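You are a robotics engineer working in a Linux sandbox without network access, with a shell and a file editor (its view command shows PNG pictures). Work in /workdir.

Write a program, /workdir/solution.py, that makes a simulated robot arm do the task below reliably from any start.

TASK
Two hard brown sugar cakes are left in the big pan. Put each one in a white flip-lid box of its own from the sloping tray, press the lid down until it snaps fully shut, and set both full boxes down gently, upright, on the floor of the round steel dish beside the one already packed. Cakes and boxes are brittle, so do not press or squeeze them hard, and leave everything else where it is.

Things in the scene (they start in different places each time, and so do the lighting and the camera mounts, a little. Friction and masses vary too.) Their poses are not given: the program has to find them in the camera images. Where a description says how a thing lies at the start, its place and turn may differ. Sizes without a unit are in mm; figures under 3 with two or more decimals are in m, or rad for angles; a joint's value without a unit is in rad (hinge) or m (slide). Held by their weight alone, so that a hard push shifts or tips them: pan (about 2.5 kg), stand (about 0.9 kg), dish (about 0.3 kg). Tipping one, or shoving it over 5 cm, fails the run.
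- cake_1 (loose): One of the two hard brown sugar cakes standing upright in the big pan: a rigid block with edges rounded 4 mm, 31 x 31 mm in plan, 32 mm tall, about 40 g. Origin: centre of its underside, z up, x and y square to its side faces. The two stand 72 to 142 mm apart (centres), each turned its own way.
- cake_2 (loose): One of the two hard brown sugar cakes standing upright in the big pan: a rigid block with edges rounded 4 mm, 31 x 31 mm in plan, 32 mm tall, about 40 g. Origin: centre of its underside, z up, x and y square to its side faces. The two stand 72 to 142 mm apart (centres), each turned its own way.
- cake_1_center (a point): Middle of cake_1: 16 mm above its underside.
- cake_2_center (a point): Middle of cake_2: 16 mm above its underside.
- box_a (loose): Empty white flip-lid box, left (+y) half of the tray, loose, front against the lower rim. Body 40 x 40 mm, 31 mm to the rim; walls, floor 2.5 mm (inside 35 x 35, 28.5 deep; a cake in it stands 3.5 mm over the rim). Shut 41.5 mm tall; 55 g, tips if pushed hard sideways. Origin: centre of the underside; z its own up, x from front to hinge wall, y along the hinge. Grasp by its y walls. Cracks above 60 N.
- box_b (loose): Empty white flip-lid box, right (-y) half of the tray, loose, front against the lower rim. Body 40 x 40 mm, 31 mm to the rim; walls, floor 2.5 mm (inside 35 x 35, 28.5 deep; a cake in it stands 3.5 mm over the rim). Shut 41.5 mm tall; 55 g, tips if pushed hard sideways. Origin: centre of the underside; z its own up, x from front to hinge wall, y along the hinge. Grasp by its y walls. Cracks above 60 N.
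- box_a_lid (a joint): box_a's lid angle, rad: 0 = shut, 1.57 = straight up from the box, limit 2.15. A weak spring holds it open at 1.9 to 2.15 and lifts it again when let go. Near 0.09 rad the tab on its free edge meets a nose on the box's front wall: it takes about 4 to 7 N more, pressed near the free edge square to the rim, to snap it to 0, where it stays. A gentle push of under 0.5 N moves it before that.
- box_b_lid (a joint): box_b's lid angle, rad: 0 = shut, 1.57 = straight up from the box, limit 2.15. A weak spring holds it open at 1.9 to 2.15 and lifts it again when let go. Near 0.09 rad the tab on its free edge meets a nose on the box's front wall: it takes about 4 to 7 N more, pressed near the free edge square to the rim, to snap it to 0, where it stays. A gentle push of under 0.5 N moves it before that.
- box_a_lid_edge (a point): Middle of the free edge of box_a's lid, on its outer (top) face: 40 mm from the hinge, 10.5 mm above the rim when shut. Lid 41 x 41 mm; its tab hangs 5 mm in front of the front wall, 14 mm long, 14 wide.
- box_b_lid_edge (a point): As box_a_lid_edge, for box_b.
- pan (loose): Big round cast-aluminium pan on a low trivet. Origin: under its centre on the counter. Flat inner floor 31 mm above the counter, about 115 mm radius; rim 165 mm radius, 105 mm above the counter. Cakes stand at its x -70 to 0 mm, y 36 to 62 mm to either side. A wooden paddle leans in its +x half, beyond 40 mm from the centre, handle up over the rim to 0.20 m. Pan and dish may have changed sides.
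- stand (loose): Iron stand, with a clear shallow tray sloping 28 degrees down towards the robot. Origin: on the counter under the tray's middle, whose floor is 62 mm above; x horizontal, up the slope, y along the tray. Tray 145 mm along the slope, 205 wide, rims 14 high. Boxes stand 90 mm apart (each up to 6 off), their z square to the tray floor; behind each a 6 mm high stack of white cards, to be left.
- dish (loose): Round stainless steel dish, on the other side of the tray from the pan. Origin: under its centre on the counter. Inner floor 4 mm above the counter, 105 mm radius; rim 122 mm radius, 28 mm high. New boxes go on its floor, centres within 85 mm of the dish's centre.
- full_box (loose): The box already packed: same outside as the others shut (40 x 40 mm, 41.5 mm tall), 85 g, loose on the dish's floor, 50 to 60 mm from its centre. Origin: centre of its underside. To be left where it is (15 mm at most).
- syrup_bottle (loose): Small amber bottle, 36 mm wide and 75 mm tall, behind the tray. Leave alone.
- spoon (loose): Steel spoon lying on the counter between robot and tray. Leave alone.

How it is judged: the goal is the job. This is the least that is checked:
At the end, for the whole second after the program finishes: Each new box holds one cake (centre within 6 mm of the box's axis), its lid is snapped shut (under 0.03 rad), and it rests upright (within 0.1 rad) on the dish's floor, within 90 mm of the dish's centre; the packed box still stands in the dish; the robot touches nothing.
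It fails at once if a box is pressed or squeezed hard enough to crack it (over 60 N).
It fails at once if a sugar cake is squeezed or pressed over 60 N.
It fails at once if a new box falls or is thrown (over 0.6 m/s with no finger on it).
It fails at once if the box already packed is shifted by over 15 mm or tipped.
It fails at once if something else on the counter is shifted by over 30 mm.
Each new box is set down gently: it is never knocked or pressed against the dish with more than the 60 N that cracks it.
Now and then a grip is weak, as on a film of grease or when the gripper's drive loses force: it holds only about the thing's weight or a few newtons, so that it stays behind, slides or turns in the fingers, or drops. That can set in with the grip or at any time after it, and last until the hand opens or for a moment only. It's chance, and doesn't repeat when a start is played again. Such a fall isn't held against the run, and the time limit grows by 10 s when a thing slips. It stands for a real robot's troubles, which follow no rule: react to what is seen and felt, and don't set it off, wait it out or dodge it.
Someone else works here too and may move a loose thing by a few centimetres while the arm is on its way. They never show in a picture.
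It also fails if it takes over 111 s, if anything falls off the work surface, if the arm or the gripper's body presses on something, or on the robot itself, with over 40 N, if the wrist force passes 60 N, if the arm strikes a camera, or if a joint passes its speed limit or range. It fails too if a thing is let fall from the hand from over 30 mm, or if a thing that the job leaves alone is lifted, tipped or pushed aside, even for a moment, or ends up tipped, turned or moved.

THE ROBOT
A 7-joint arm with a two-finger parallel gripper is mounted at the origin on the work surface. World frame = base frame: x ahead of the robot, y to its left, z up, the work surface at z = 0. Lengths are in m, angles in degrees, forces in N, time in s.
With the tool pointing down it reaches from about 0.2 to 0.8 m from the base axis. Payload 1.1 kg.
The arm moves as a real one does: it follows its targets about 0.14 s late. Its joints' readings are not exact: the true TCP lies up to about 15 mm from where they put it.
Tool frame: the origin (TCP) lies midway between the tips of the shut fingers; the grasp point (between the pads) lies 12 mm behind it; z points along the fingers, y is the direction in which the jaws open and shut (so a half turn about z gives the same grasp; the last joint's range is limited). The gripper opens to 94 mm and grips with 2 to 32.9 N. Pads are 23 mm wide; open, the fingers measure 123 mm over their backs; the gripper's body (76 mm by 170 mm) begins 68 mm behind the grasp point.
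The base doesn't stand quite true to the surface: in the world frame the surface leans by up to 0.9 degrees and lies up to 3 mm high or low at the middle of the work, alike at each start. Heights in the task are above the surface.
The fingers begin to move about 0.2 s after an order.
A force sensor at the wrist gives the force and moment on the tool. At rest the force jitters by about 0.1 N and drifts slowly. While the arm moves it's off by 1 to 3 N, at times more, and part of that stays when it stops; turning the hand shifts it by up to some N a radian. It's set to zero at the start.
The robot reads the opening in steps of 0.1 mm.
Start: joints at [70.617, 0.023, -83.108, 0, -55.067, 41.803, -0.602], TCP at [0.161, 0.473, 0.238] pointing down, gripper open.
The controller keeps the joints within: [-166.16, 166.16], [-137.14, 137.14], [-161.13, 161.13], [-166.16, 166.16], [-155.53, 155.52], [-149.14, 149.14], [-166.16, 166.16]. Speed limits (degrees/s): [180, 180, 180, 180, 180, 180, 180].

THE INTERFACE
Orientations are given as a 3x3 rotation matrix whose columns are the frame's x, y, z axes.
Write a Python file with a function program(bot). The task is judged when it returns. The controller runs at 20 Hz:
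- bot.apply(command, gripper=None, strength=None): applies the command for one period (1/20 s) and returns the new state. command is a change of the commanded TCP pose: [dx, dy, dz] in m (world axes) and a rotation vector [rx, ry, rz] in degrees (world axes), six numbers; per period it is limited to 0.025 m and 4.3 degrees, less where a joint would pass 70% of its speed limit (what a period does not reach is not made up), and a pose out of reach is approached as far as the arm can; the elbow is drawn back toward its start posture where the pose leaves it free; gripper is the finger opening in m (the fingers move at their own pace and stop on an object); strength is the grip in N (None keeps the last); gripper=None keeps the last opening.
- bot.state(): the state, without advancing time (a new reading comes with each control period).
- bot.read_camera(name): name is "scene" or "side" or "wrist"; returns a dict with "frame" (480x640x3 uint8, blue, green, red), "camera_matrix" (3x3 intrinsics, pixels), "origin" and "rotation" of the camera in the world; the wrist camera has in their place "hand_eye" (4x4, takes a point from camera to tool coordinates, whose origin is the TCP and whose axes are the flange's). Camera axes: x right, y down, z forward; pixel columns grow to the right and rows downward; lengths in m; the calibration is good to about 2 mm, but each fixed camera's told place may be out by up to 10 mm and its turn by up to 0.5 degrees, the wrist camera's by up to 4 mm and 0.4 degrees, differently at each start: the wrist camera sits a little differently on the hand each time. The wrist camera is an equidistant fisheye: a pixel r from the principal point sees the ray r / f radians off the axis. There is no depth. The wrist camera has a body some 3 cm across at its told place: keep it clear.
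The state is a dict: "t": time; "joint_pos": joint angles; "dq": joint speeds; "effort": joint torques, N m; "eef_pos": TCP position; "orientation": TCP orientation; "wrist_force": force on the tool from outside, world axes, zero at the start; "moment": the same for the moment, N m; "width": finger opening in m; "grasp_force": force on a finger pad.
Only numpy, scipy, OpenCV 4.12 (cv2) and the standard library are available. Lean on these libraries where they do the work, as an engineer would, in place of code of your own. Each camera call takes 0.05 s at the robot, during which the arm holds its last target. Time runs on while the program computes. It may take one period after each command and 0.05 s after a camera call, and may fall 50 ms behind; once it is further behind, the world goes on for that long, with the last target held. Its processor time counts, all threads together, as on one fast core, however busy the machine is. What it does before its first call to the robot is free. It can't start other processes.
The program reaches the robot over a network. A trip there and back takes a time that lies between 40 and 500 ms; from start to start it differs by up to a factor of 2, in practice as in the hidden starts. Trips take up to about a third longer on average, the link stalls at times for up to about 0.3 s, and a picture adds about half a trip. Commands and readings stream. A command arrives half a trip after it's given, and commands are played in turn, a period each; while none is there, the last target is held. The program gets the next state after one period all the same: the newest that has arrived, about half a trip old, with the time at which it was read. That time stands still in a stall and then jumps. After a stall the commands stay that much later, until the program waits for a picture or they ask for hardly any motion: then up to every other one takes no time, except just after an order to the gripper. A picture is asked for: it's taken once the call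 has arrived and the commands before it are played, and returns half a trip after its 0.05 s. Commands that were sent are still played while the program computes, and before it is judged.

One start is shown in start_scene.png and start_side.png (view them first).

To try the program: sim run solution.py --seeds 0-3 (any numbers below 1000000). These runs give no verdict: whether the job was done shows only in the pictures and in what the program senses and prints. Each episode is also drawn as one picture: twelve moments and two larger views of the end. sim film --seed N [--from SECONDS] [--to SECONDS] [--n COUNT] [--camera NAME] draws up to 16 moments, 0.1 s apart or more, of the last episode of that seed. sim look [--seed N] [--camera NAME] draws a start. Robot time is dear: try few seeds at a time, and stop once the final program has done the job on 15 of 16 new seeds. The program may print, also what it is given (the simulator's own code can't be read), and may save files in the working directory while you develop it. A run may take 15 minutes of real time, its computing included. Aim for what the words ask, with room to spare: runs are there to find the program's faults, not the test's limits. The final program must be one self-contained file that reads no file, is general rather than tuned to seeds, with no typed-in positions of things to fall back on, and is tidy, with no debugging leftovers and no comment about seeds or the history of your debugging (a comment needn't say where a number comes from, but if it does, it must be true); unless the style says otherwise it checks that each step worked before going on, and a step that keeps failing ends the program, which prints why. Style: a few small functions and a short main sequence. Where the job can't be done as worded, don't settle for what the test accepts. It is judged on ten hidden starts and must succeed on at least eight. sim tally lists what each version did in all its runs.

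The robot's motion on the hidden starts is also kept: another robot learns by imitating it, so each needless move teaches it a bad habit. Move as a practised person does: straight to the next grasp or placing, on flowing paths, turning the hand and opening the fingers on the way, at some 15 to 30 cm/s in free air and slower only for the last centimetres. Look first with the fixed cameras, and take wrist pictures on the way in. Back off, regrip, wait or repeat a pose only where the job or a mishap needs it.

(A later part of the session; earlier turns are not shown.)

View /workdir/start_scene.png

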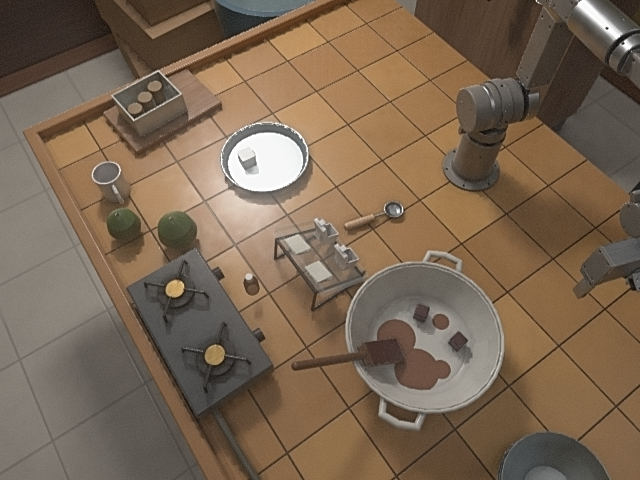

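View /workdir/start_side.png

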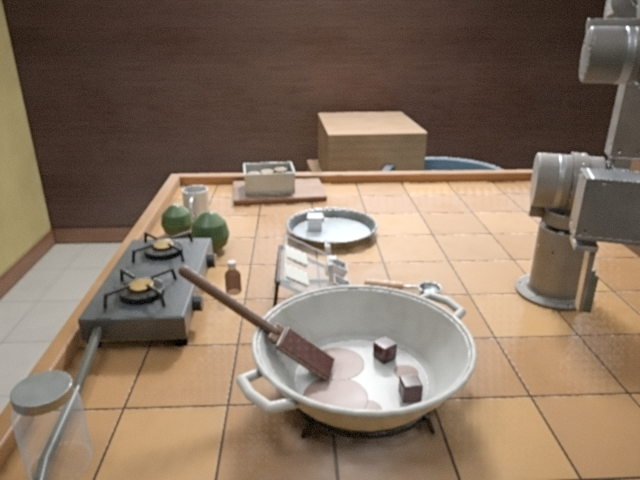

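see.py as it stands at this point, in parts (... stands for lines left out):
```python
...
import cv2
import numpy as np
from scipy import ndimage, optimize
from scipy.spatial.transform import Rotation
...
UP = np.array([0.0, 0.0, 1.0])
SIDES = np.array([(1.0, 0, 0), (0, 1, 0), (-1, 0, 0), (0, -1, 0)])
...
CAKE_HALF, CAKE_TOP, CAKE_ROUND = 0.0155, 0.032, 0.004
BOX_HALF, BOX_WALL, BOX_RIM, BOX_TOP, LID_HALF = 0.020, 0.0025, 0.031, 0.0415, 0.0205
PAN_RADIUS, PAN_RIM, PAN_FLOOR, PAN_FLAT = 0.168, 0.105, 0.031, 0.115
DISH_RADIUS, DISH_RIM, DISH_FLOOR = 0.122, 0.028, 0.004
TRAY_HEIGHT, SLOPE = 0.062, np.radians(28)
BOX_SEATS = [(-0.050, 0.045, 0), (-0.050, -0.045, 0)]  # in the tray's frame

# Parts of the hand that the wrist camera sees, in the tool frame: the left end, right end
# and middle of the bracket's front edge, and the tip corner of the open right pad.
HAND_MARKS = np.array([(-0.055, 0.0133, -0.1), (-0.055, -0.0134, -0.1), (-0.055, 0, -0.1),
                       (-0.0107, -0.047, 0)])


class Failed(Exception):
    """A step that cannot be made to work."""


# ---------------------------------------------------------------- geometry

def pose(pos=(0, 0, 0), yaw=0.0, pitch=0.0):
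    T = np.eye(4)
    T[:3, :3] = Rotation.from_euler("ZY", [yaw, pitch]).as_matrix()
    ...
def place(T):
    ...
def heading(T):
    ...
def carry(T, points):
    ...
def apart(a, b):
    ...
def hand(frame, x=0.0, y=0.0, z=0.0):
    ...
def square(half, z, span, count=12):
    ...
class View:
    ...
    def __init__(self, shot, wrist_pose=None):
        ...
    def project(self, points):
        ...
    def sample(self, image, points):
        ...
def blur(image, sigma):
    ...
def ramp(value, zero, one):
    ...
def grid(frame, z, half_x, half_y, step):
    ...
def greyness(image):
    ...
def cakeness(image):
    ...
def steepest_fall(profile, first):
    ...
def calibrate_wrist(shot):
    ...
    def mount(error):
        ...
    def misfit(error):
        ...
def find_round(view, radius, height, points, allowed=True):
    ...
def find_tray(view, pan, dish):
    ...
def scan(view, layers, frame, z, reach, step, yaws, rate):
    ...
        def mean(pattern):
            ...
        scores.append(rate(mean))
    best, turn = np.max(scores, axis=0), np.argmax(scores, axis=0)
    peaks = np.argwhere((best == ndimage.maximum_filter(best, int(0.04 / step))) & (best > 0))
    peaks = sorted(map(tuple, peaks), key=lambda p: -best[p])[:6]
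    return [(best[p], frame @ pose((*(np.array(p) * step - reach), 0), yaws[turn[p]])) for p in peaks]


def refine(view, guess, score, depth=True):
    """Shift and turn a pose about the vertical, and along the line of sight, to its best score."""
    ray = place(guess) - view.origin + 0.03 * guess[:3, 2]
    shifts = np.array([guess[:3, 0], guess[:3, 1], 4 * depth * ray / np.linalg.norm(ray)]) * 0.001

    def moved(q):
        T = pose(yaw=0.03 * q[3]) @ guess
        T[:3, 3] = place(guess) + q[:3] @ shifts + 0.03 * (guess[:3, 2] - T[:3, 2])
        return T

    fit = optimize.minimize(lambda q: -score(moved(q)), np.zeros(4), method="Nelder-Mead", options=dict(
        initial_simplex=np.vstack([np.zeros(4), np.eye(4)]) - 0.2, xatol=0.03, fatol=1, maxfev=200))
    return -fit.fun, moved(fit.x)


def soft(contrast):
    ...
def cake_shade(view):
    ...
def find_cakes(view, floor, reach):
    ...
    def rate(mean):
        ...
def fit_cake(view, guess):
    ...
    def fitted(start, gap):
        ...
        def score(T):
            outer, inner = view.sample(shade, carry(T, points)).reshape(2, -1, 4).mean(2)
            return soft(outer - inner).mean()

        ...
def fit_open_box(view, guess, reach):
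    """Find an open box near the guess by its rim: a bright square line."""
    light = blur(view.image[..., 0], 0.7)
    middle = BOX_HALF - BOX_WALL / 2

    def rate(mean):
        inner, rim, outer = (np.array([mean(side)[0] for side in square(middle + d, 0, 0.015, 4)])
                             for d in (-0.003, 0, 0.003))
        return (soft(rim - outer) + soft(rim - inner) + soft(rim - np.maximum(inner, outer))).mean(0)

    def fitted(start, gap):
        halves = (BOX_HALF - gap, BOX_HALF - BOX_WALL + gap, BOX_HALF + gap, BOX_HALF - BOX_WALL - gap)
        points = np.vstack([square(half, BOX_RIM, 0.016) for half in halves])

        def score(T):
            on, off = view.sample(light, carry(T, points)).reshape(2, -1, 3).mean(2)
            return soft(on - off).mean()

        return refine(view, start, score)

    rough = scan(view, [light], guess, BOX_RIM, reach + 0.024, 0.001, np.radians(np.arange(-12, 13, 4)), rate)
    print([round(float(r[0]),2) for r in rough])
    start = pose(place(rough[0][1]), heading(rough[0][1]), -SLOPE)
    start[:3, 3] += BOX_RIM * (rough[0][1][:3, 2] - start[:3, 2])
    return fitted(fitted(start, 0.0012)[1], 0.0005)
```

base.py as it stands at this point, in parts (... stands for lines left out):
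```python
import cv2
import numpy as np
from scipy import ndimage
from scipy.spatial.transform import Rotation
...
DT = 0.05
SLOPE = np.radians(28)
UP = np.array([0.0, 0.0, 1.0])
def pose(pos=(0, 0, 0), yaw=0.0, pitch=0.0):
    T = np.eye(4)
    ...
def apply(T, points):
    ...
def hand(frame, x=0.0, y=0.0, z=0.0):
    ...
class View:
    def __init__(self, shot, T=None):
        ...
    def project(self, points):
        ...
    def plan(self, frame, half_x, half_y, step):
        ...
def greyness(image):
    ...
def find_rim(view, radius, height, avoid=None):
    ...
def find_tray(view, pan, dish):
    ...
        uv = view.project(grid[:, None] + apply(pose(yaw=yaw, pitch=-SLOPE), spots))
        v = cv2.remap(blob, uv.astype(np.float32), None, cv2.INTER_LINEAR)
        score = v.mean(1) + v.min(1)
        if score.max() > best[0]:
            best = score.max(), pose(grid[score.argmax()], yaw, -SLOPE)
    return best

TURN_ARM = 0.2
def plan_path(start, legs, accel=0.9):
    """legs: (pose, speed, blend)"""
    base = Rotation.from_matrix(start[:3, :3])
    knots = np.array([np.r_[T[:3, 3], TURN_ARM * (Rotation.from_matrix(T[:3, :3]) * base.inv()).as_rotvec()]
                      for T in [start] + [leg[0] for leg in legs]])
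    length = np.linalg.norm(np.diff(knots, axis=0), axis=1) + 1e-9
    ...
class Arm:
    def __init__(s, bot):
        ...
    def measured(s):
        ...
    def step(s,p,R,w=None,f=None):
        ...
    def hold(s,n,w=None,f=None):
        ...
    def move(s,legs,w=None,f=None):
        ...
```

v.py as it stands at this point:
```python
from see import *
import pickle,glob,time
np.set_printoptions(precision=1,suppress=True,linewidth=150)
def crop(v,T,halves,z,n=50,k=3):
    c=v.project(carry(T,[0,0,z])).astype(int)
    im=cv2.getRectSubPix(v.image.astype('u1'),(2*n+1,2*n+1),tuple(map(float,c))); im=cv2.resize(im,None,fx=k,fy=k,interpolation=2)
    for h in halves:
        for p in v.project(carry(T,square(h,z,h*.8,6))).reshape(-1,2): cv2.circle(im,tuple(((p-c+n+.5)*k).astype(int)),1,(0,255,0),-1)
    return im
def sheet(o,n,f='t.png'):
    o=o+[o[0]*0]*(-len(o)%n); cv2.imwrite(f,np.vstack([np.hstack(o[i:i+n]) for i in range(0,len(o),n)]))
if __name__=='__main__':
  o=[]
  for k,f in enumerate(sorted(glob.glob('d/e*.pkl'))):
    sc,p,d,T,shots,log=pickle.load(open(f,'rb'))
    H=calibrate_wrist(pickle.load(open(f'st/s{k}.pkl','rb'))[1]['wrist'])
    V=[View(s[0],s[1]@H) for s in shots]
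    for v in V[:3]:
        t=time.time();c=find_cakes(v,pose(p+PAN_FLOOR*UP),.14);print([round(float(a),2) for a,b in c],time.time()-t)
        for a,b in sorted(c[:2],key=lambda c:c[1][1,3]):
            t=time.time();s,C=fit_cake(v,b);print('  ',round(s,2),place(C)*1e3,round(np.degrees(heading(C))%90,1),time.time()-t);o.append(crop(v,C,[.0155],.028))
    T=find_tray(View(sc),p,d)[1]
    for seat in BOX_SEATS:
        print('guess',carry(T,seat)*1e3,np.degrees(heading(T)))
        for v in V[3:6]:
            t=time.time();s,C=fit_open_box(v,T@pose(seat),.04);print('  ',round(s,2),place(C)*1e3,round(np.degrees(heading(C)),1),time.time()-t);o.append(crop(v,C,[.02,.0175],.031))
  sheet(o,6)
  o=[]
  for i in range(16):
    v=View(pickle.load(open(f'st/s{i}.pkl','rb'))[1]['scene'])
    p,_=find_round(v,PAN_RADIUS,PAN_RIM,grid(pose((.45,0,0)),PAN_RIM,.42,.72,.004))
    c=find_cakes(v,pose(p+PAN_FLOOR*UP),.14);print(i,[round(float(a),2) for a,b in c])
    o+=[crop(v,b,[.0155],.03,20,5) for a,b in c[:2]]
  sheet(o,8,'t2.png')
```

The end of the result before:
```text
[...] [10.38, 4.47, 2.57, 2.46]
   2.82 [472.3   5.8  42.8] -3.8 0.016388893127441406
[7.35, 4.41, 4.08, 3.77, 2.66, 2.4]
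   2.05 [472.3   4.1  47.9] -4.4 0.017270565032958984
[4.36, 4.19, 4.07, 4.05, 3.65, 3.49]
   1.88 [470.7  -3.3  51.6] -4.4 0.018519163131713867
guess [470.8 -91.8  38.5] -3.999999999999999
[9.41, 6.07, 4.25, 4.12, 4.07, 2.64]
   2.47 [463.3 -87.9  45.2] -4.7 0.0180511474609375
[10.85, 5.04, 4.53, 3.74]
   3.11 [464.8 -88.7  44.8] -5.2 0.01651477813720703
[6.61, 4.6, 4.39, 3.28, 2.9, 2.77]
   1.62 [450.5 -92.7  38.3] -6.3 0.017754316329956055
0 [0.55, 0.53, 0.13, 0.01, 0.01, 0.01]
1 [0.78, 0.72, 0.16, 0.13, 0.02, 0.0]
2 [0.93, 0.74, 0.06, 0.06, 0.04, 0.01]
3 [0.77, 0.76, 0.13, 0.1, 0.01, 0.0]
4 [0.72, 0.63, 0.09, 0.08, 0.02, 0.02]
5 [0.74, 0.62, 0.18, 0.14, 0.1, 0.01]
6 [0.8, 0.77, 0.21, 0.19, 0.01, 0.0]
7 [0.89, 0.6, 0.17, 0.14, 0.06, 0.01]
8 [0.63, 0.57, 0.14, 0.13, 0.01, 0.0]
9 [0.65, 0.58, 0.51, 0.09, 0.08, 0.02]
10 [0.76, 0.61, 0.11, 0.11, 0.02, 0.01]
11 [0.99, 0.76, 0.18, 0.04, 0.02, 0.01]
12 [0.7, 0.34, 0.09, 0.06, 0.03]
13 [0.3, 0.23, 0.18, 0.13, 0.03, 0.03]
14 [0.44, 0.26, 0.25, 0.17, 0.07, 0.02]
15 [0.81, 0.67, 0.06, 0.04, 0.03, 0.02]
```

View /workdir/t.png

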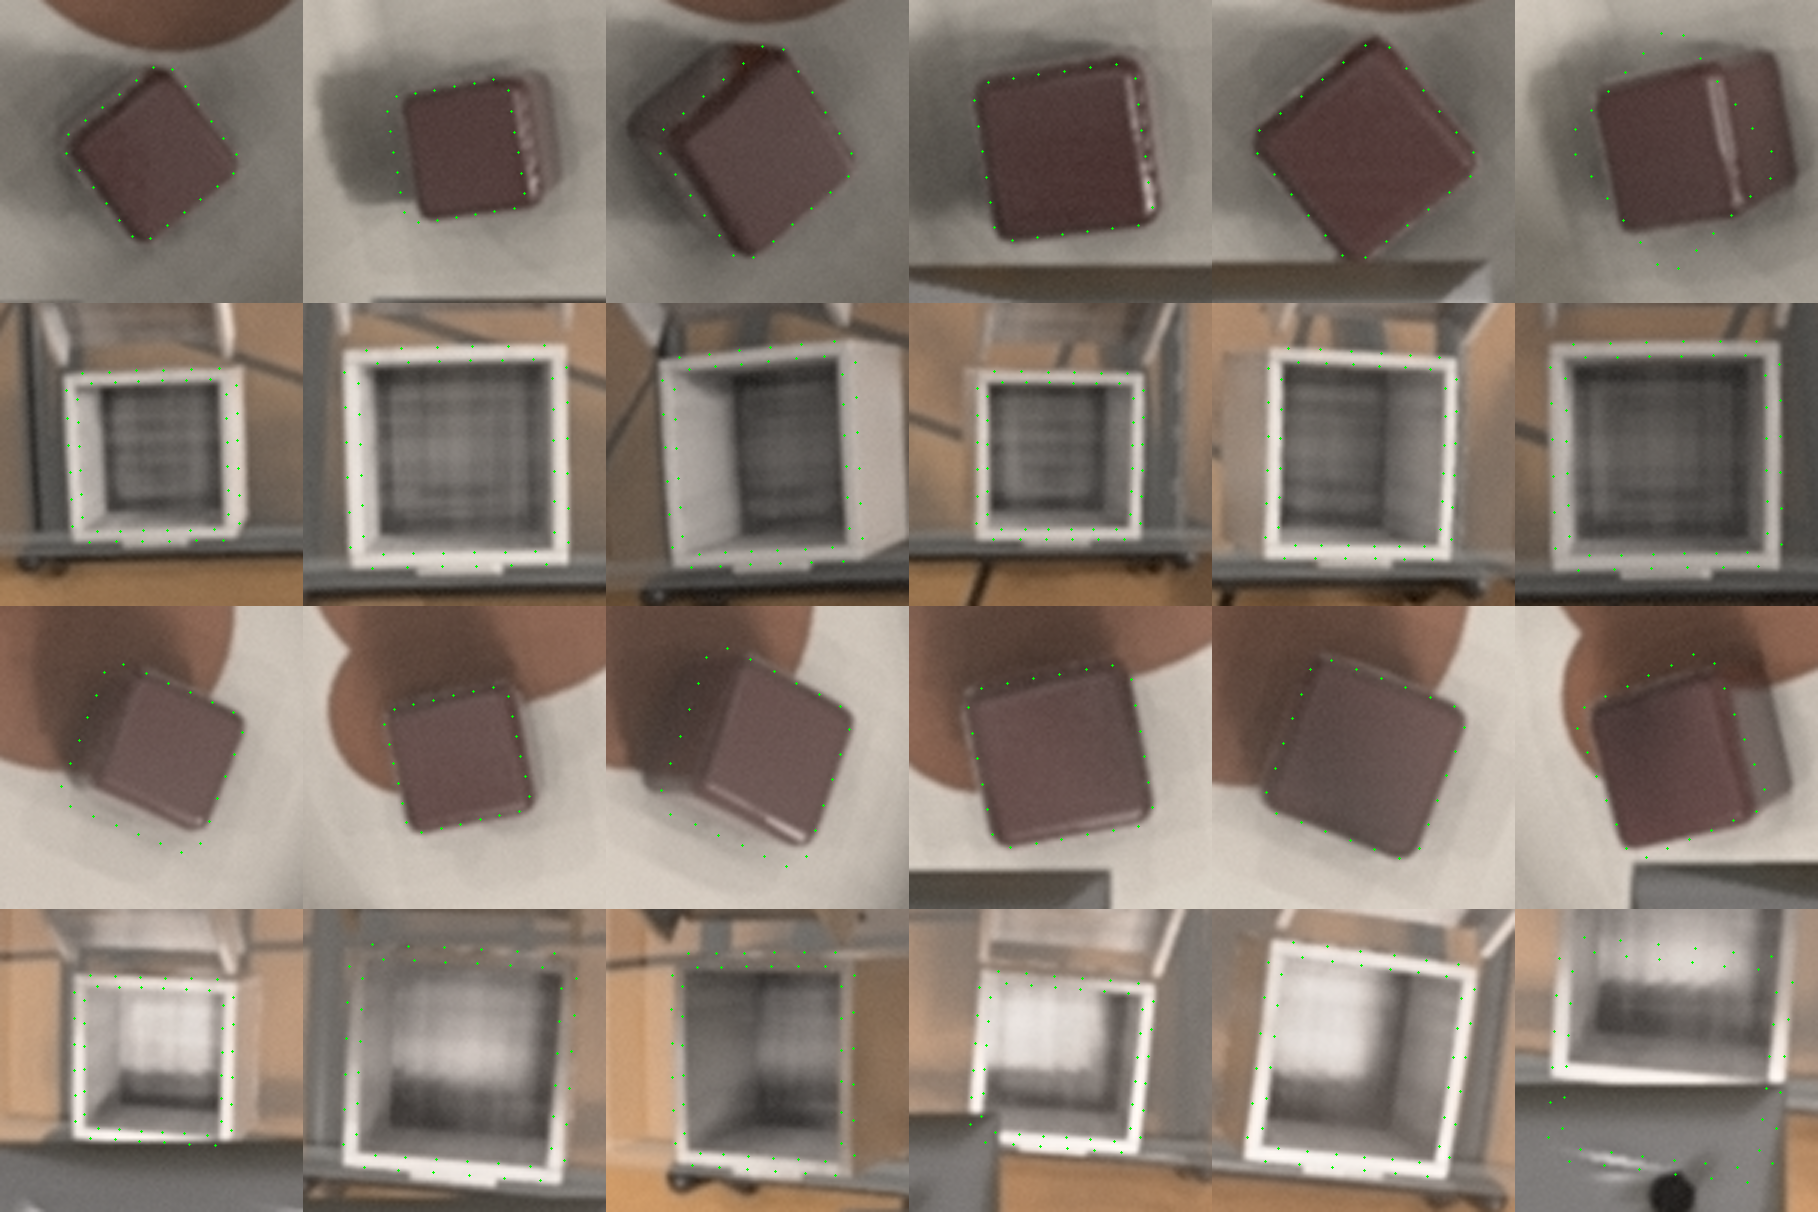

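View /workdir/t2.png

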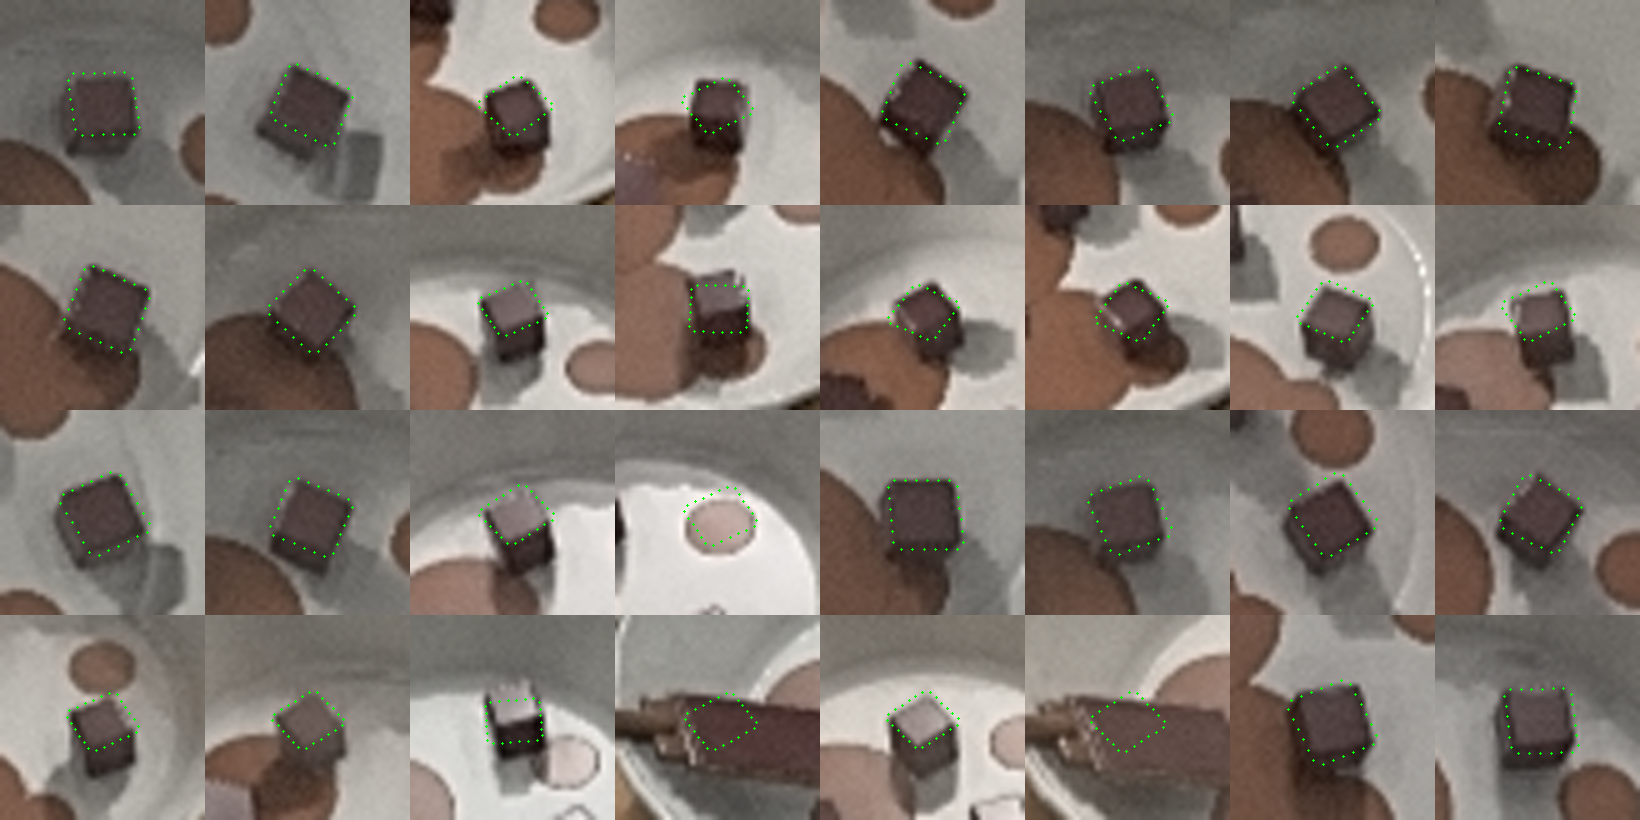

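```bash
cd /workdir; python3 - <<'E'
s=open('see.py').read().replace("    print([round(float(r[0]),2) for r in rough])\n","");open('see.py','w').write(s)
b=open('base.py').read()
open('p3.py','w').write(s+'\nDT=.05\n'+b[b.index('TURN_ARM = '):]+'''
import pickle
np.set_printoptions(precision=1,suppress=True,linewidth=150)
def program(bot):
    a=Arm(bot); v=View(bot.read_camera('scene')); H=calibrate_wrist(bot.read_camera('wrist'))
    p,_=find_round(v,PAN_RADIUS,PAN_RIM,grid(pose((.45,0,0)),PAN_RIM,.42,.72,.004))
    g=grid(pose((.45,0,0)),DISH_RIM,.42,.72,.004)
    d,_=find_round(v,DISH_RADIUS,DISH_RIM,g,(apart(g,p)>.3)&(apart(g,0)<.75))
    B=find_tray(v,p,d)[1]@pose(BOX_SEATS[0])
    def look():
        c=bot.read_camera('wrist'); a.state=bot.state()
        return fit_open_box(View(c,a.measured()@H),B,.02)
    a.move([(hand(B,-.055,0.05,.16),.28,.1),(hand(B,-.06,0,.085),.2,0)],0.031);a.hold(6)
    B=look()[1]; L=hand(B,-.055,0,.08)
    for dv in [(0,.04,0),(0,-.04,0),(0,.04,0),(-.03,0,0),(0.02,0,0),(0,0,.04),(0,0,-.02)]:
        a.move([(hand(B,*np.add(dv,(-.055,0,.08))),.2,0)]);a.move([(L,.2,0)]);a.hold(2)
        for k in range(2):
            s,C=look(); print(dv,round(s,2),'box',place(np.linalg.inv(B)@C)*1e3,'tcp err',(place(a.measured())-place(L))@B[:3,:3]*1e3,a.state['dq'])
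            if k==0:a.hold(6)
    a.move([(hand(B,0,0,.040),.1,0)]);a.hold(6);f0=a.state['wrist_force']
    for i in range(70):
        if i<50 and (a.state['wrist_force']-f0)@B[:3,2]<8: a.step(place(a.target)-B[:3,2]*.0004,a.target[:3,:3])
        else: a.hold(1)
        if i%2==0:print(carry(np.linalg.inv(B),[place(a.target),place(a.measured())]).ravel()*1e3,(a.state['wrist_force']-f0)@B[:3,:3])
    a.move([(L,.1,0)])
''')
E
sim run p3.py --seeds 0,2
```

```text
seed 0: ran (23.81 s, 0.06 s of it while the program computed)
  peaks (forces smoothed over 0.04 s; joint_speed as a share of its limit): {'wrist_N': 19.57, 'joint_speed': 0.42}
  printed:
    (0, 0.04, 0) 3.09 box [ 1.7 -2.   1.8] tcp err [-1.1  1.6 -0.5] [-1.9  0.2  0.9  1.3  0.6  0.6 -2.2]
    (0, 0.04, 0) 3.04 box [0.3 0.4 0.2] tcp err [0.7 0.2 0.5] [ 0.   0.3  0.2 -0.  -0.1  0.1 -0.1]
    (0, -0.04, 0) 3.01 box [-2.4  3.9 -0.7] tcp err [ 3.1 -1.8  1.6] [ 2.2 -0.9 -1.7 -1.5 -1.  -0.7  2. ]
    (0, -0.04, 0) 3.03 box [0.4 0.5 0.2] tcp err [0.8 0.3 0.6] [ 0.1  0.1 -0.1  0.1  0.1 -0.1 -0.1]
    (0, 0.04, 0) 3.04 box [ 3.5 -3.2  1.6] tcp err [-1.8  2.5 -0.4] [-1.9  1.3  1.7  1.3  1.   0.8 -1.7]
    (0, 0.04, 0) 3.04 box [0.6 0.4 0.1] tcp err [0.5 0.3 0.5] [-0.1 -0.  -0.1  0.   0.3  0.2 -0.1]
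    (-0.03, 0, 0) 3.1 box [2.7 1.2 0.8] tcp err [-0.5  0.4  0.2] [ 1.3  0.4  0.8 -0.7  0.6  0.4  0.9]
    (-0.03, 0, 0) 2.96 box [0.4 0.4 1.1] tcp err [0.7 0.3 0.6] [ 0.2 -0.   0.2  0.1  0.3 -0.1  0.2]
    (0.02, 0, 0) 3.05 box [-1.3 -0.5  0.5] tcp err [1.8 0.3 0.9] [-1.9 -0.8 -0.9  0.8 -0.6 -0.4 -0.8]
    (0.02, 0, 0) 2.97 box [0.3 0.5 0.9] tcp err [0.6 0.2 0.6] [ 0.  -0.1 -0.1  0.   0.   0.1  0.1]
    (0, 0, 0.04) 3.0 box [ 0.3  1.5 -1.7] tcp err [1.8 0.5 1.8] [ 1.2  0.2 -0.4  0.2  1.1 -0.7  0.3]
    (0, 0, 0.04) 3.03 box [0.2 0.4 0.2] tcp err [0.6 0.4 0.5] [-0.2  0.1  0.1 -0.1 -0.2  0.  -0.2]
    (0, 0, -0.02) 3.06 box [ 2.8 -1.6  3.9] tcp err [-0.3  1.9 -1.3] [-1.5 -0.5  1.4 -0.1 -1.1  0.7  0.1]
    (0, 0, -0.02) 2.96 box [0.4 0.4 1. ] tcp err [0.6 0.3 0.5] [-0.1  0.  -0.  -0.1 -0.   0.  -0.3]
    [ 0.  -0.  39.6 -0.8 -1.4 42.2] [-0.3  0.3  0.8]
    [-0.   0.  38.8 -0.  -0.7 41.5] [-0.5 -0.4  0.6]
    [-0.   0.  38.   0.6 -0.2 41.2] [-0.6 -0.4  0.4]
    [-0.   0.  37.2  1.  -0.  40.8] [-0.7 -0.4  0.4]
    [-0.   0.  36.4  1.   0.1 40.1] [-0.4 -0.5  0.6]
    [-0.   0.  35.6  1.   0.1 39.2] [-0.7 -0.5  0.6]
    [-0.   0.  34.8  1.3  0.  38.3] [-0.5 -0.2  0.8]
    [-0.   0.  34.   1.4 -0.1 37.6] [-0.7 -0.5  0.4]
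    [-0.   0.  33.2  1.7 -0.2 36.9] [-0.7 -0.4  0.7]
    [-0.   0.  32.4  1.8 -0.3 36.3] [-0.5 -0.   0.4]
    [-0.   0.  31.6  2.  -0.4 35.5] [-0.7 -0.3  0.3]
    [-0.   0.  30.8  2.1 -0.5 34.8] [-0.8 -0.4  0.5]
    [-0.   0.  30.   2.3 -0.6 34.1] [-0.7 -0.4  0.7]
    [-0.   0.  29.2  2.4 -0.7 33.4] [-0.8 -0.2  0.7]
    [-0.   0.  28.4  2.5 -0.8 32.7] [-0.8 -0.5  0.2]
    [-0.   0.  27.6  1.7 -0.6 31.5] [-0.8 -0.1  0.5]
    [-0.   0.  26.8  1.3 -0.5 30.6] [-0.5  0.5 10.2]
    [-0.   0.  26.8  1.6 -0.4 30.3] [-0.4  0.9 13.4]
    [-0.   0.  26.8  2.3 -0.3 29.8] [ 0.1  0.9 17.7]
    [-0.   0.  26.8  2.9 -0.3 29.4] [ 0.3  1.1 19.7]
    [-0.   0.  26.8  3.2 -0.4 29.2] [ 0.5  1.3 20. ]
    [-0.   0.  26.8  3.3 -0.4 29.2] [ 0.4  1.3 19. ]
    [-0.   0.  26.8  3.4 -0.4 29.2] [ 0.3  1.4 18.3]
    [-0.   0.  26.8  3.5 -0.4 29.2] [ 0.2  1.6 17.5]
    [-0.   0.  26.8  3.5 -0.4 29.2] [ 0.1  1.5 17. ]
    [-0.   0.  26.8  3.6 -0.4 29.1] [ 0.   1.7 16.3]
    [-0.   0.  26.8  3.7 -0.5 29.1] [-0.1  1.7 15.6]
    [-0.   0.  26.8  3.7 -0.5 29.1] [-0.2  1.7 14.9]
    [-0.   0.  26.8  3.8 -0.5 29.1] [-0.3  1.8 14.5]
    [-0.   0.  26.8  3.8 -0.5 29.1] [-0.3  1.8 13.9]
    [-0.   0.  26.8  3.9 -0.5 29.1] [-0.5  1.7 13.6]
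    [-0.   0.  26.8  3.9 -0.5 29.1] [-0.5  1.8 13.1]
    [-0.   0.  26.8  4.  -0.5 29.1] [-0.6  1.8 12.5]
    [-0.   0.  26.8  4.  -0.5 29.1] [-0.5  1.9 12.1]
    [-0.   0.  26.8  4.  -0.6 29.1] [-0.6  1.8 11.7]
seed 2: ran (22.46 s, 0.08 s of it while the program computed)
  peaks (forces smoothed over 0.04 s; joint_speed as a share of its limit): {'wrist_N': 26.9, 'joint_speed': 0.38}
  printed:
    (0, 0.04, 0) 3.01 box [ 0.2 -2.1 -0.1] tcp err [-1.7  0.6 -1.8] [-3.1 -1.3  0.2  2.  -1.7 -1.1 -3.8]
    (0, 0.04, 0) 3.01 box [0.6 0.1 0.7] tcp err [0.5 0.4 0.6] [-0.3 -0.1  0.3  0.1 -0.2 -0.3  0. ]
    (0, -0.04, 0) 2.98 box [-0.2  2.1  0.3] tcp err [ 1.  -0.5  2.1] [ 4.   1.6 -0.1 -3.1 -0.1  0.2  3.9]
    (0, -0.04, 0) 2.99 box [0.3 0.2 0.4] tcp err [0.1 0.4 0.5] [ 0.3  0.1  0.  -0.1 -0.1 -0.2 -0.1]
    (0, 0.04, 0) 2.99 box [ 0.2 -2.1  0.9] tcp err [3.6 1.5 1.6] [-4.2 -1.6 -0.1  3.1 -1.3 -0.7 -4.1]
    (0, 0.04, 0) 2.98 box [ 0.1 -0.1  0.4] tcp err [0.9 0.4 0.8] [-0.3 -0.1 -0.2 -0.  -0.  -0.1 -0.1]
    (-0.03, 0, 0) 3.0 box [ 3.7 -0.4  0.8] tcp err [-1.9  0.8 -0.2] [-1.8  2.8  2.1  1.8  2.1  1.1 -0.8]
    (-0.03, 0, 0) 3.01 box [0.2 0.1 0.6] tcp err [0.5 0.3 0.7] [-0.1  0.5  0.   0.1  0.1  0.1 -0.1]
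    (0.02, 0, 0) 3.0 box [-2.   1.2  0.5] tcp err [2.4 0.6 1.4] [ 1.6 -1.6 -1.5 -0.5 -1.2 -0.7  0.5]
    (0.02, 0, 0) 3.01 box [0.3 0.  0.3] tcp err [0.6 0.6 0.7] [-0.   0.1  0.1 -0.2 -0.  -0.2  0.2]
    (0, 0, 0.04) 3.04 box [ 0.3 -0.5 -2.1] tcp err [0.9 0.3 1.9] [-1.4  0.8 -0.6  1.6  1.6 -0.9 -0.3]
    (0, 0, 0.04) 3.01 box [0.  0.1 0.3] tcp err [0.5 0.3 0.7] [ 0.   0.2 -0.1  0.2 -0.  -0.1 -0.1]
    (0, 0, -0.02) 3.02 box [ 2.8 -0.2  4.6] tcp err [-0.  -1.1 -0.9] [-0.  -1.   1.1 -0.  -1.7  0.6  0.4]
    (0, 0, -0.02) 3.01 box [0.4 0.2 0.8] tcp err [0.4 0.9 0.5] [ 0.1 -0.1  0.2  0.  -0.2  0.2 -0.1]
    [ 0.  -0.  39.6  0.2  1.8 41.6] [-0.1  0.2 -0. ]
    [ 0.  -0.  38.8  0.7  1.2 41.4] [-0.2  0.   0.3]
    [ 0.   0.  38.   0.9  1.  41.4] [-0.3 -0.  -0. ]
    [ 0.  -0.  37.2  1.5  0.5 40.7] [0.  0.1 0. ]
    [ 0.   0.  36.4  1.5  0.4 40.2] [-0.1  0.2 -0. ]
    [ 0.  -0.  35.6  1.7  0.4 39.9] [-0.2  0.3 -0.1]
    [ 0.   0.  34.8  2.1  0.4 39.4] [-0.2  0.4 -0.1]
    [ 0.  -0.  34.   2.5  0.5 38.8] [-0.2  0.5  0. ]
    [ 0.   0.  33.2  3.   0.5 38.2] [-0.3  0.3 -0.3]
    [ 0.   0.  32.4  3.4  0.6 37.6] [-0.   0.3 -0. ]
    [ 0.  -0.  31.6  3.1  0.5 36.7] [-0.1 -0.   0.4]
    [ 0.   0.  30.8  1.7  0.5 35.2] [-0.6 -0.1 -0.4]
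    [ 0.  -0.  30.   1.2  0.5 34.1] [-0.1  0.3  0.2]
    [ 0.   0.  29.2  0.9  0.5 33.1] [-0.2  0.2  0.1]
    [ 0.  -0.  28.4  0.8  0.4 32.2] [0.2 0.1 0.2]
    [ 0.   0.  27.6  0.7  0.5 31.5] [-0.3  0.6  4.6]
    [ 0.   0.  27.2  0.8  0.6 31.2] [-1.1  0.1 15.2]
    [ 0.   0.  27.2  1.1  0.7 30.9] [-0.9  0.1 17.6]
    [ 0.   0.  27.2  1.8  0.8 30.5] [-1.2  0.8 22.5]
    [ 0.   0.  27.2  2.4  0.9 30.1] [-1.4  0.7 25.1]
    [ 0.   0.  27.2  2.7  0.9 30. ] [-1.4  0.4 24.4]
    [ 0.   0.  27.2  2.8  0.9 29.9] [-1.4  0.2 23.3]
    [ 0.   0.  27.2  2.8  0.9 29.9] [-1.6  0.2 23.5]
    [ 0.   0.  27.2  2.8  0.9 29.9] [-1.8  0.4 23.5]
    [ 0.   0.  27.2  2.8  0.9 29.9] [-1.7  0.4 23.5]
    [ 0.   0.  27.2  2.8  0.9 29.9] [-1.9  0.2 23.7]
    [ 0.   0.  27.2  2.8  0.9 29.9] [-2.   0.3 23.7]
    [ 0.   0.  27.2  2.8  0.9 29.9] [-2.   0.2 23.7]
    [ 0.   0.  27.2  2.8  0.9 29.9] [-2.   0.3 23.8]
    [ 0.   0.  27.2  2.8  0.9 29.9] [-2.2  0.2 23.8]
    [ 0.   0.  27.2  2.8  0.9 29.9] [-2.2  0.2 23.7]
    [ 0.   0.  27.2  2.8  0.9 29.9] [-2.3  0.2 23.8]
    [ 0.   0.  27.2  2.8  0.9 29.9] [-2.3  0.1 23.8]
    [ 0.   0.  27.2  2.8  0.9 29.9] [-2.3  0.2 23.8]
    [ 0.   0.  27.2  2.8  0.9 29.9] [-2.3  0.2 23.9]
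seed 0 drawn, picture: /workdir/pics/film_22_0.png
seed 2 drawn, picture: /workdir/pics/film_22_2.png
2 run
```

```bash
cd /workdir; python3 - <<'E'
s=open('see.py').read()
s=s.replace('''def refine(view, guess, score, depth=True):
    """Shift and turn a pose about the vertical, and along the line of sight, to its best score."""''','''def refine(view, guess, score):
    """Shift a pose, and turn it about the vertical, to the nearest peak of its score."""''').replace("4 * depth * ray","4 * ray")
s=s.replace('''            return soft(outer - inner).mean()
''','''            return soft(outer - inner).mean() - ((T[2, 3] - guess[2, 3]) / 0.015) ** 2
''')
s+='''

def fit_round(view, guess, radius, height):
    """Centre and level of the pan or dish, from the outline of its rim against the tiles."""
    centre, _ = find_round(view, radius, height, grid(pose(guess), height, radius + 0.07, radius + 0.07, 0.003))
    blue, _, red = cv2.split(blur(view.image, 1.0) + 5)
    warm = 40 * np.log(red / blue)
    angles = np.linspace(0, 2 * np.pi, 120, endpoint=False)
    ring = np.column_stack([np.cos(angles), np.sin(angles), 0 * angles])
    T = pose(centre)
    for gap in (0.005, 0.0015):
        points = np.array([ring * (radius + gap), ring * (radius - gap)]) + height * UP
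        points = points[:, view.project(carry(T, points[0]))[:, 1] > 3]
        clarity, T = refine(view, T, lambda T: soft(np.maximum(
            np.subtract(*view.sample(warm, carry(T, points))), 0)).mean())
    return clarity, place(T)


def find_shut_boxes(view, floor, reach):
    """Rough poses of plain grey squares of a lid's size at a lid's height."""
    def rate(mean):
        inner, outer = (np.array([mean(side) for side in square(LID_HALF + d, 0, 0.015, 4)])
                        for d in (-0.003, 0.003))
        edges = soft(np.abs(inner[:, 0] - outer[:, 0]))
        face = np.vstack([inner[:, 0], mean(square(0.006, 0, 0, 1))[:1]])
        return (edges.mean(0) + edges.min(0) / 2 - soft(face.std(0))) * inner[:, 1].mean(0)

    return scan(view, [blur(view.image[..., 0], 0.6), greyness(view.image)], floor, BOX_TOP, reach, 0.002,
                np.radians(np.arange(0, 90, 7.5)), rate)
'''
open('see.py','w').write(s)
E
cat > act.py <<'E'


# ---------------------------------------------------------------- motion

def plan_path(start, legs):
    """Tool poses, one a period, through legs of (pose, speed, radius that rounds its corner)."""
    base = Rotation.from_matrix(start[:3, :3])
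    knots = np.array([np.r_[place(T), TURN_ARM * (Rotation.from_matrix(T[:3, :3]) * base.inv()).as_rotvec()]
                      for T in [start] + [leg[0] for leg in legs]])
    length = np.linalg.norm(np.diff(knots, axis=0), axis=1) + 1e-9
    u = np.linspace(0, 1, 60)[1:, None]
    points, v = [knots[:1]], [0.0]
    for i, (_, speed, radius) in enumerate(legs):
        corner, last = knots[i + 1], i == len(legs) - 1
        enter = corner + (knots[i] - corner) * (0 if last else min(radius / length[i], 0.49))
        points.append((1 - u) * points[-1][-1] + u * enter)
        v += [speed] * len(u)
        if not last:
            leave = corner + (knots[i + 2] - corner) * min(radius / length[i + 1], 0.49)
            points.append((1 - u) ** 2 * enter + 2 * u * (1 - u) * corner + u ** 2 * leave)
            v += list(np.linspace(speed, legs[i + 1][1], len(u)))
    points, v = np.vstack(points), np.array(v[:-1] + [0.0])
    ds = np.linalg.norm(np.diff(points, axis=0), axis=1) + 1e-9
    bend = np.linalg.norm(np.diff(np.diff(points, axis=0) / ds[:, None], axis=0), axis=1) * 2 / (ds[1:] + ds[:-1])
    v[1:-1] = np.minimum(v[1:-1], np.sqrt(ACCEL / (bend + 1e-6)))
    for i in range(len(ds)):
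        v[i + 1] = min(v[i + 1], np.sqrt(v[i] ** 2 + 2 * ACCEL * ds[i]))
    for i in reversed(range(len(ds))):
        v[i] = min(v[i], np.sqrt(v[i + 1] ** 2 + 2 * ACCEL * ds[i]))
    t = np.r_[0, np.cumsum(2 * ds / (v[1:] + v[:-1]))]
    ticks = np.linspace(0, t[-1], int(t[-1] / PERIOD) + 2)[1:]
    q = np.column_stack([np.interp(ticks, t, column) for column in points.T])
    path = np.tile(np.eye(4), (len(q), 1, 1))
    path[:, :3, 3] = q[:, :3]
    path[:, :3, :3] = (Rotation.from_rotvec(q[:, 3:] / TURN_ARM) * base).as_matrix()
    return path


def raised(T, height):
    return pose(max(height - T[2, 3], 0.002) * UP) @ T


class Arm:
    """Streams tool targets and watches the grip."""

    def __init__(self, bot):
        self.bot = bot
        self.hand_eye = calibrate_wrist(bot.read_camera("wrist"))
        self.state = bot.state()
        self.target = self.tool()
        self.held_width = None

    def tool(self):
        T = pose(self.state["eef_pos"])
        T[:3, :3] = self.state["orientation"]
        return T

    def push_back(self):
        """Force on the tool against the way it points."""
        return -self.state["wrist_force"] @ self.target[:3, 2]

    def step(self, target, opening=None, strength=None):
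        turn = Rotation.from_matrix(target[:3, :3] @ self.target[:3, :3].T).as_rotvec(degrees=True)
        self.state = self.bot.apply(np.r_[place(target) - place(self.target), turn], opening, strength)
        self.target = target
        if self.held_width and self.state["width"] < self.held_width - 0.005:
            self.held_width = None
            raise Slipped

    def hold(self, periods, opening=None):
        for _ in range(periods):
            self.step(self.target, opening)

    def move(self, *legs, opening=None):
        for target in plan_path(self.target, legs):
            self.step(target, opening)

    def travel(self, goal, height=CRUISE, opening=None, via=()):
        """Up, across and down to the goal in one arc."""
        start = via[-1][0] if via else self.target
        over = [(raised(T, height), FAST, 0.06) for T in (start, goal) if T[2, 3] < height - 0.01]
        self.move(*via, *over, (goal, FAST, 0), opening=opening)

    def feel(self, *legs, limit):
        """Move until the tool is pushed back by the limit; True if it was."""
        readings = [self.push_back()]
        for target in plan_path(self.target, legs):
            before = self.state["t"]
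            self.step(target)
            while self.state["t"] == before:  # no news from the arm: do not push on blind
                self.hold(1)
            if self.push_back() - np.median(readings) > limit:
                lead = (place(self.target) - place(self.tool())) @ self.target[:3, 2]
                self.contact = self.tool()
                self.step(self.target @ pose((0, 0, -lead)))
                return True
            readings.append(self.push_back())
        return False

    def look(self, settle=7):
        """Wrist picture. Pictures lag the readings, so the arm comes to rest first."""
        self.hold(settle)
        shot = self.bot.read_camera("wrist")
        self.state = self.bot.state()
        return View(shot, self.tool() @ self.hand_eye)

    def grip(self, width):
        """Close the fingers; True if they stop on something of this width."""
        widths = []
        while len(widths) < 40 and (len(widths) < 9 or np.ptp(widths[-3:]) > 0.0003 or self.state["grasp_force"] < 0.2):
            self.step(self.target, 0.0, GRIP)
            widths.append(self.state["width"])
        self.held_width = widths[-1] if abs(widths[-1] - width) < 0.003 else None
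        return self.held_width is not None

    def release(self, opening):
        self.held_width = None
        for _ in range(30):
            self.hold(1, opening)
            if self.state["width"] > opening - 0.008:
                break


# ---------------------------------------------------------------- the job

class Counter:
    """Where things are, as last seen."""

    def __init__(self, bot):
        view = View(bot.read_camera("scene"))
        points = grid(pose((0.45, 0, 0)), PAN_RIM, 0.45, 0.75, 0.004)
        in_reach = apart(points, 0) < 0.8
        self.pan, pan_clarity = find_round(view, PAN_RADIUS, PAN_RIM, points, in_reach)
        self.dish, dish_clarity = find_round(view, DISH_RADIUS, DISH_RIM, points + (DISH_RIM - PAN_RIM) * UP,
                                             in_reach & (points[..., 1] * self.pan[1] < 0) & (apart(points, self.pan) > 0.4))
        tray_clarity, self.tray = find_tray(view, self.pan, self.dish)
        if min(pan_clarity, dish_clarity) < 0.15 or tray_clarity < 30:
            raise Failed("the pan, the dish or the tray is not to be seen")
        self.in_dish = boxes_in_dish(view, self.dish, 1)
        self.cakes = []


def boxes_in_dish(view, dish, count):
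    found = find_shut_boxes(view, pose(dish + DISH_FLOOR * UP), 0.11)
    return [place(T) for _, T in found if apart(place(T), dish) < 0.085][:count]


def cakes_in_pan(view, pan):
    found = find_cakes(view, pose(pan + PAN_FLOOR * UP), 0.14)
    return [T for score, T in found if score > 0.35 and apart(place(T), pan) < PAN_FLAT]


def outward(point):
    return np.arctan2(point[1], point[0])


def facing(T, yaw):
    """The one of a square thing's four frames whose x points nearest to the yaw."""
    return T @ pose(yaw=np.round((yaw - heading(T)) / (np.pi / 2)) * np.pi / 2)


def pick_cake(arm, counter):
    if not counter.cakes:
        arm.travel(hand(pose(counter.pan, outward(counter.pan) / 2), x=-0.09, z=CRUISE), opening=CAKE_OPENING)
        view = arm.look(4)
        _, counter.pan = fit_round(view, counter.pan, PAN_RADIUS, PAN_RIM)
        counter.cakes = cakes_in_pan(view, counter.pan)
    cake = counter.cakes.pop(0)
    cake = facing(cake, outward(place(cake)) / 2)
    for _ in range(3):
        goal = hand(cake, x=-0.056, y=0.009, z=0.062)
        arm.travel(goal, height=CRUISE if apart(place(arm.target), counter.pan) > 0.14 else 0, opening=CAKE_OPENING)
        view = arm.look()
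        seen = sorted(cakes_in_pan(view, counter.pan), key=lambda T: apart(place(T), place(cake)))
        expected, cake = cake, facing(fit_cake(view, seen[0])[1], heading(cake))
        if apart(place(cake), place(expected)) < 0.015:
            break
    arm.move((hand(cake, z=0.056), BRISK, 0.02), (hand(cake, z=CAKE_TOP - CAKE_BITE), SLOW, 0))
    if not arm.grip(2 * CAKE_HALF):
        raise Failed("no cake")
    return place(np.linalg.inv(cake) @ arm.tool())[0]


def fill_box(arm, counter, box):
    offset = pick_cake(arm, counter)
    arm.travel(hand(box, x=-0.055, z=0.082))
    _, box = fit_open_box(arm.look(), box, 0.04)
    arm.move((hand(box, x=offset, z=0.082), BRISK, 0.012), (hand(box, x=offset, z=0.060), SLOW, 0))
    if arm.feel((hand(box, x=offset, z=BOX_RIM + 0.002), 0.04, 0), limit=4):
        raise Failed("jam")
    arm.release(0.041)
    return box


def shut_lid(arm, box):
    arm.move((hand(box, z=0.088), BRISK, 0.02), (hand(box, x=0.074, z=0.088), BRISK, 0.02),
             (hand(box, x=0.074, z=0.054), BRISK, 0.012), (hand(box, x=0.010, z=0.060), 0.10, 0.015),
             (hand(box, x=-0.006, z=0.047), SLOW, 0), opening=0.02)
    if not arm.feel((hand(box, x=-0.006, z=BOX_TOP - 0.007), CREEP, 0), limit=8):
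        raise Failed("lid")


def free_spot(counter, near):
    angles = np.radians(np.arange(0, 360, 3))
    spots = counter.dish + SPOT_RADIUS * np.column_stack([np.cos(angles), np.sin(angles), 0 * angles])
    room = np.min([apart(spots, other) for other in counter.in_dish], axis=0)
    return spots[np.argmin(np.abs(room - 0.094) + 0.1 * apart(spots, near))] + DISH_FLOOR * UP


def deliver_box(arm, counter, box):
    arm.move((hand(box, z=BOX_TOP + 0.006), SLOW, 0), opening=BOX_OPENING)
    arm.release(BOX_OPENING)
    arm.move((hand(box, z=BOX_GRIP), 0.1, 0))
    if not arm.grip(2 * BOX_HALF):
        raise Failed("no box")
    spot = free_spot(counter, 2 * counter.dish - place(box))
    yaw = outward(spot) / 2
    arm.travel(hand(pose(spot, yaw), x=-0.01, z=0.09), height=0.14, via=[(hand(box, z=0.06), BRISK, 0.02)])
    view = arm.look(5)
    _, counter.dish = fit_round(view, counter.dish, DISH_RADIUS, DISH_RIM)
    counter.in_dish[:1] = boxes_in_dish(view, counter.dish, 1) if len(counter.in_dish) == 1 else counter.in_dish[:1]
    spot = pose(free_spot(counter, spot), yaw)
    arm.move((hand(spot, z=0.06), BRISK, 0.02), (hand(spot, z=BOX_GRIP + 0.006), 0.1, 0))
    if not arm.feel((hand(spot, z=BOX_GRIP - 0.015), CREEP, 0), limit=2.5):
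        raise Failed("no floor")
    arm.release(0.054)
    counter.in_dish.append(place(spot))


def program(bot):
    try:
        counter, arm = Counter(bot), Arm(bot)
        boxes = sorted((counter.tray @ pose(seat) for seat in BOX_SEATS), key=lambda T: apart(place(T), counter.dish))
        for box in boxes:
            box = fill_box(arm, counter, box)
            shut_lid(arm, box)
            deliver_box(arm, counter, box)
        arm.move((raised(arm.target, 0.1), BRISK, 0))
    except (Failed, Slipped) as reason:
        print("Stopped:", repr(reason))
E
python3 - <<'E'
s=open('see.py').read()
s=s.replace('''

class Failed''','''
# Motion: speeds in m/s, heights and openings in m, force in N.
PERIOD = 0.05
FAST, BRISK, SLOW, CREEP, ACCEL = 0.28, 0.18, 0.06, 0.008, 0.8
TURN_ARM = 0.2  # a radian of turn counts as this much path
CRUISE = 0.16  # height at which a held thing clears the pan's rim and the open lids
GRIP = 12
CAKE_OPENING, CAKE_BITE = 0.052, 0.012  # the fingers do not fit in a box: they take a cake's top only
BOX_OPENING, BOX_GRIP = 0.060, 0.016  # fingertips this far above a box's underside
SPOT_RADIUS = 0.054  # boxes stand this far from the dish's centre


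class Slipped(Exception):
    """The thing in the hand has left the fingers."""


class Failed''',1)
open('see.py','w').write(s)
E
cat > dbg.py <<'E'


import pickle, traceback
np.set_printoptions(precision=1,suppress=True,linewidth=170)
REC=dict(log=[],calls=[],ev=[]); NOW=[0]
def _f(r):
    if isinstance(r,np.ndarray): return f"{place(r)*1e3} {np.degrees(heading(r)):.1f}" if r.shape==(4,4) else str(r*1e3)
    if isinstance(r,(tuple,list)): return '('+', '.join(_f(x) for x in r[:3])+')'
    return f"{r:.3f}" if isinstance(r,(float,np.floating)) else str(r)
def _wrap(n):
    f=globals()[n]
    def g(v,*a):
        r=f(v,*a); REC['calls'].append((n,NOW[0],v,a,r)); REC['ev'].append((NOW[0],n,r)); return r
    globals()[n]=g
for n in ('fit_round','fit_cake','fit_open_box','find_cakes','find_shut_boxes'): _wrap(n)
def _wm(n):
    f=getattr(Arm,n)
    def g(s,*a,**k):
        i=len(REC['log'])
        try: r=f(s,*a,**k)
        except Slipped:
            if n=='step': print('SLIP',round(s.state['t'],1),_f(s.tool())); REC['ev'].append((NOW[0],'SLIP',s.tool()))
            raise
        if n=='step': REC['log'].append((s.target,s.state)); NOW[0]=s.state['t']
        else: REC['ev'].append((NOW[0],f"{n}[{i}:{len(REC['log'])}] w={s.state['width']*1e3:.1f} g={s.state['grasp_force']:.1f}",(r,s.tool())))
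        return r
    setattr(Arm,n,g)
for n in ('step','grip','feel'): _wm(n)
_p=program
class _B:
    def __init__(s,b): s.b=b; s.apply=b.apply; s.state=b.state; s.shots=[]
    def read_camera(s,n):
        c=s.b.read_camera(n); s.shots.append((n,NOW[0],c)); return c
def program(bot):
    b=_B(bot)
    try: _p(b)
    except Exception: print(traceback.format_exc())
    finally:
        k=int(b.shots[0][2]['origin'][0]*1e7); print('KEY',k)
        REC['shots']=b.shots
        REC['ev']=[f"{t:.1f} {n} {_f(r)}" for t,n,r in REC['ev']]
        REC['calls']=[(n,t,dict(v.__dict__,image=v.image.astype('u1')),a,r) for n,t,v,a,r in REC['calls']]
        pickle.dump(REC,open(f'r/k{k}.pkl','wb'))
E
mkdir -p r; cat > go.sh <<'E'
cat see.py act.py > solution.py; cat solution.py $2 dbg.py > dev.py
sim run dev.py --seeds $1 > o.txt
awk '/^seed [0-9]+:/{s=$2; gsub(":","",s)} /KEY/{print "mv r/k"$2".pkl r/"s".pkl"}' o.txt | sh
grep -v -e KEY -e 'printed:' o.txt | sed 's/(forces smoothed.*limit)//'
E
cat > u.py <<'E'
from solution import *
import pickle,sys
from v import crop,sheet
np.set_printoptions(precision=1,suppress=True,linewidth=170)
def load(s):
    R=pickle.load(open(f'r/{s}.pkl','rb')); c=[]
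    for n,t,d,a,r in R['calls']:
        v=View.__new__(View); v.__dict__=dict(d,image=d['image'].astype('f')); c.append((n,t,v,a,r))
    R['calls']=c; return R
if __name__=='__main__':
    for s in sys.argv[1:]: print('==',s); print('\n'.join(load(s)['ev']))
E
sh go.sh 0-1; python3 u.py 0 1
```

```text
seed 0: ran (4.01 s, 0.12 s of it while the program computed)
  peaks : {'wrist_N': 0.61, 'joint_speed': 0.15}
    Traceback (most recent call last):
      File "/workdir/dev.py", line 604, in program
        try: _p(b)
             ~~^^^
      File "/workdir/dev.py", line 563, in program
        box = fill_box(arm, counter, box)
      File "/workdir/dev.py", line 513, in fill_box
        offset = pick_cake(arm, counter)
      File "/workdir/dev.py", line 496, in pick_cake
        cake = counter.cakes.pop(0)
    IndexError: pop from empty list
    
seed 1: ran (13.01 s, 0.1 s of it while the program computed)
  peaks : {'wrist_N': 11.72, 'joint_speed': 0.33}
    Stopped: Failed('jam')
seed 0 drawn, picture: /workdir/pics/film_24_0.png
seed 1 drawn, picture: /workdir/pics/film_24_1.png
2 run
== 0
0.0 find_shut_boxes ((3.150, [ 578. -192.    4.] 22.5), (2.368, [ 578. -132.    4.] 45.0), (2.097, [ 430. -150.    4.] 45.0))
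2.2 fit_round (0.218, [407.2 585.3  -1.7])
2.2 find_cakes ((0.008, [499.2 451.3  29.3] 70.0), (0.005, [545.2 447.3  29.3] 10.0), (0.002, [545.2 479.3  29.3] 50.0))
== 1
0.0 find_shut_boxes ((4.046, [598. 336.   4.] -0.0), (2.183, [634. 360.   4.] 37.5), (1.943, [608. 402.   4.] -0.0))
4.2 fit_round (1.326, [ 394.6 -393.3   10.4])
4.2 find_cakes ((0.848, [ 392.6 -333.3   41.4] 80.0), (0.774, [ 380.6 -441.3   41.4] 50.0), (0.085, [ 446.6 -419.3   41.4] 30.0))
5.5 find_cakes ((0.885, [ 392.6 -329.3   41.4] 80.0), (0.750, [ 380.6 -441.3   41.4] 50.0), (0.103, [ 450.6 -395.3   41.4] 80.0))
5.5 fit_cake (2.185, [ 390.7 -330.    34.4] 77.7)
7.3 grip[115:127] w=31.2 g=11.8 (True, [ 391.4 -329.7   55.8] -12.3)
10.0 fit_open_box (1.681, [473.1   4.1  43.1] -4.2)
11.6 feel[197:207] w=31.1 g=12.0 (True, [450.4   8.4  91.7] -3.9)
```

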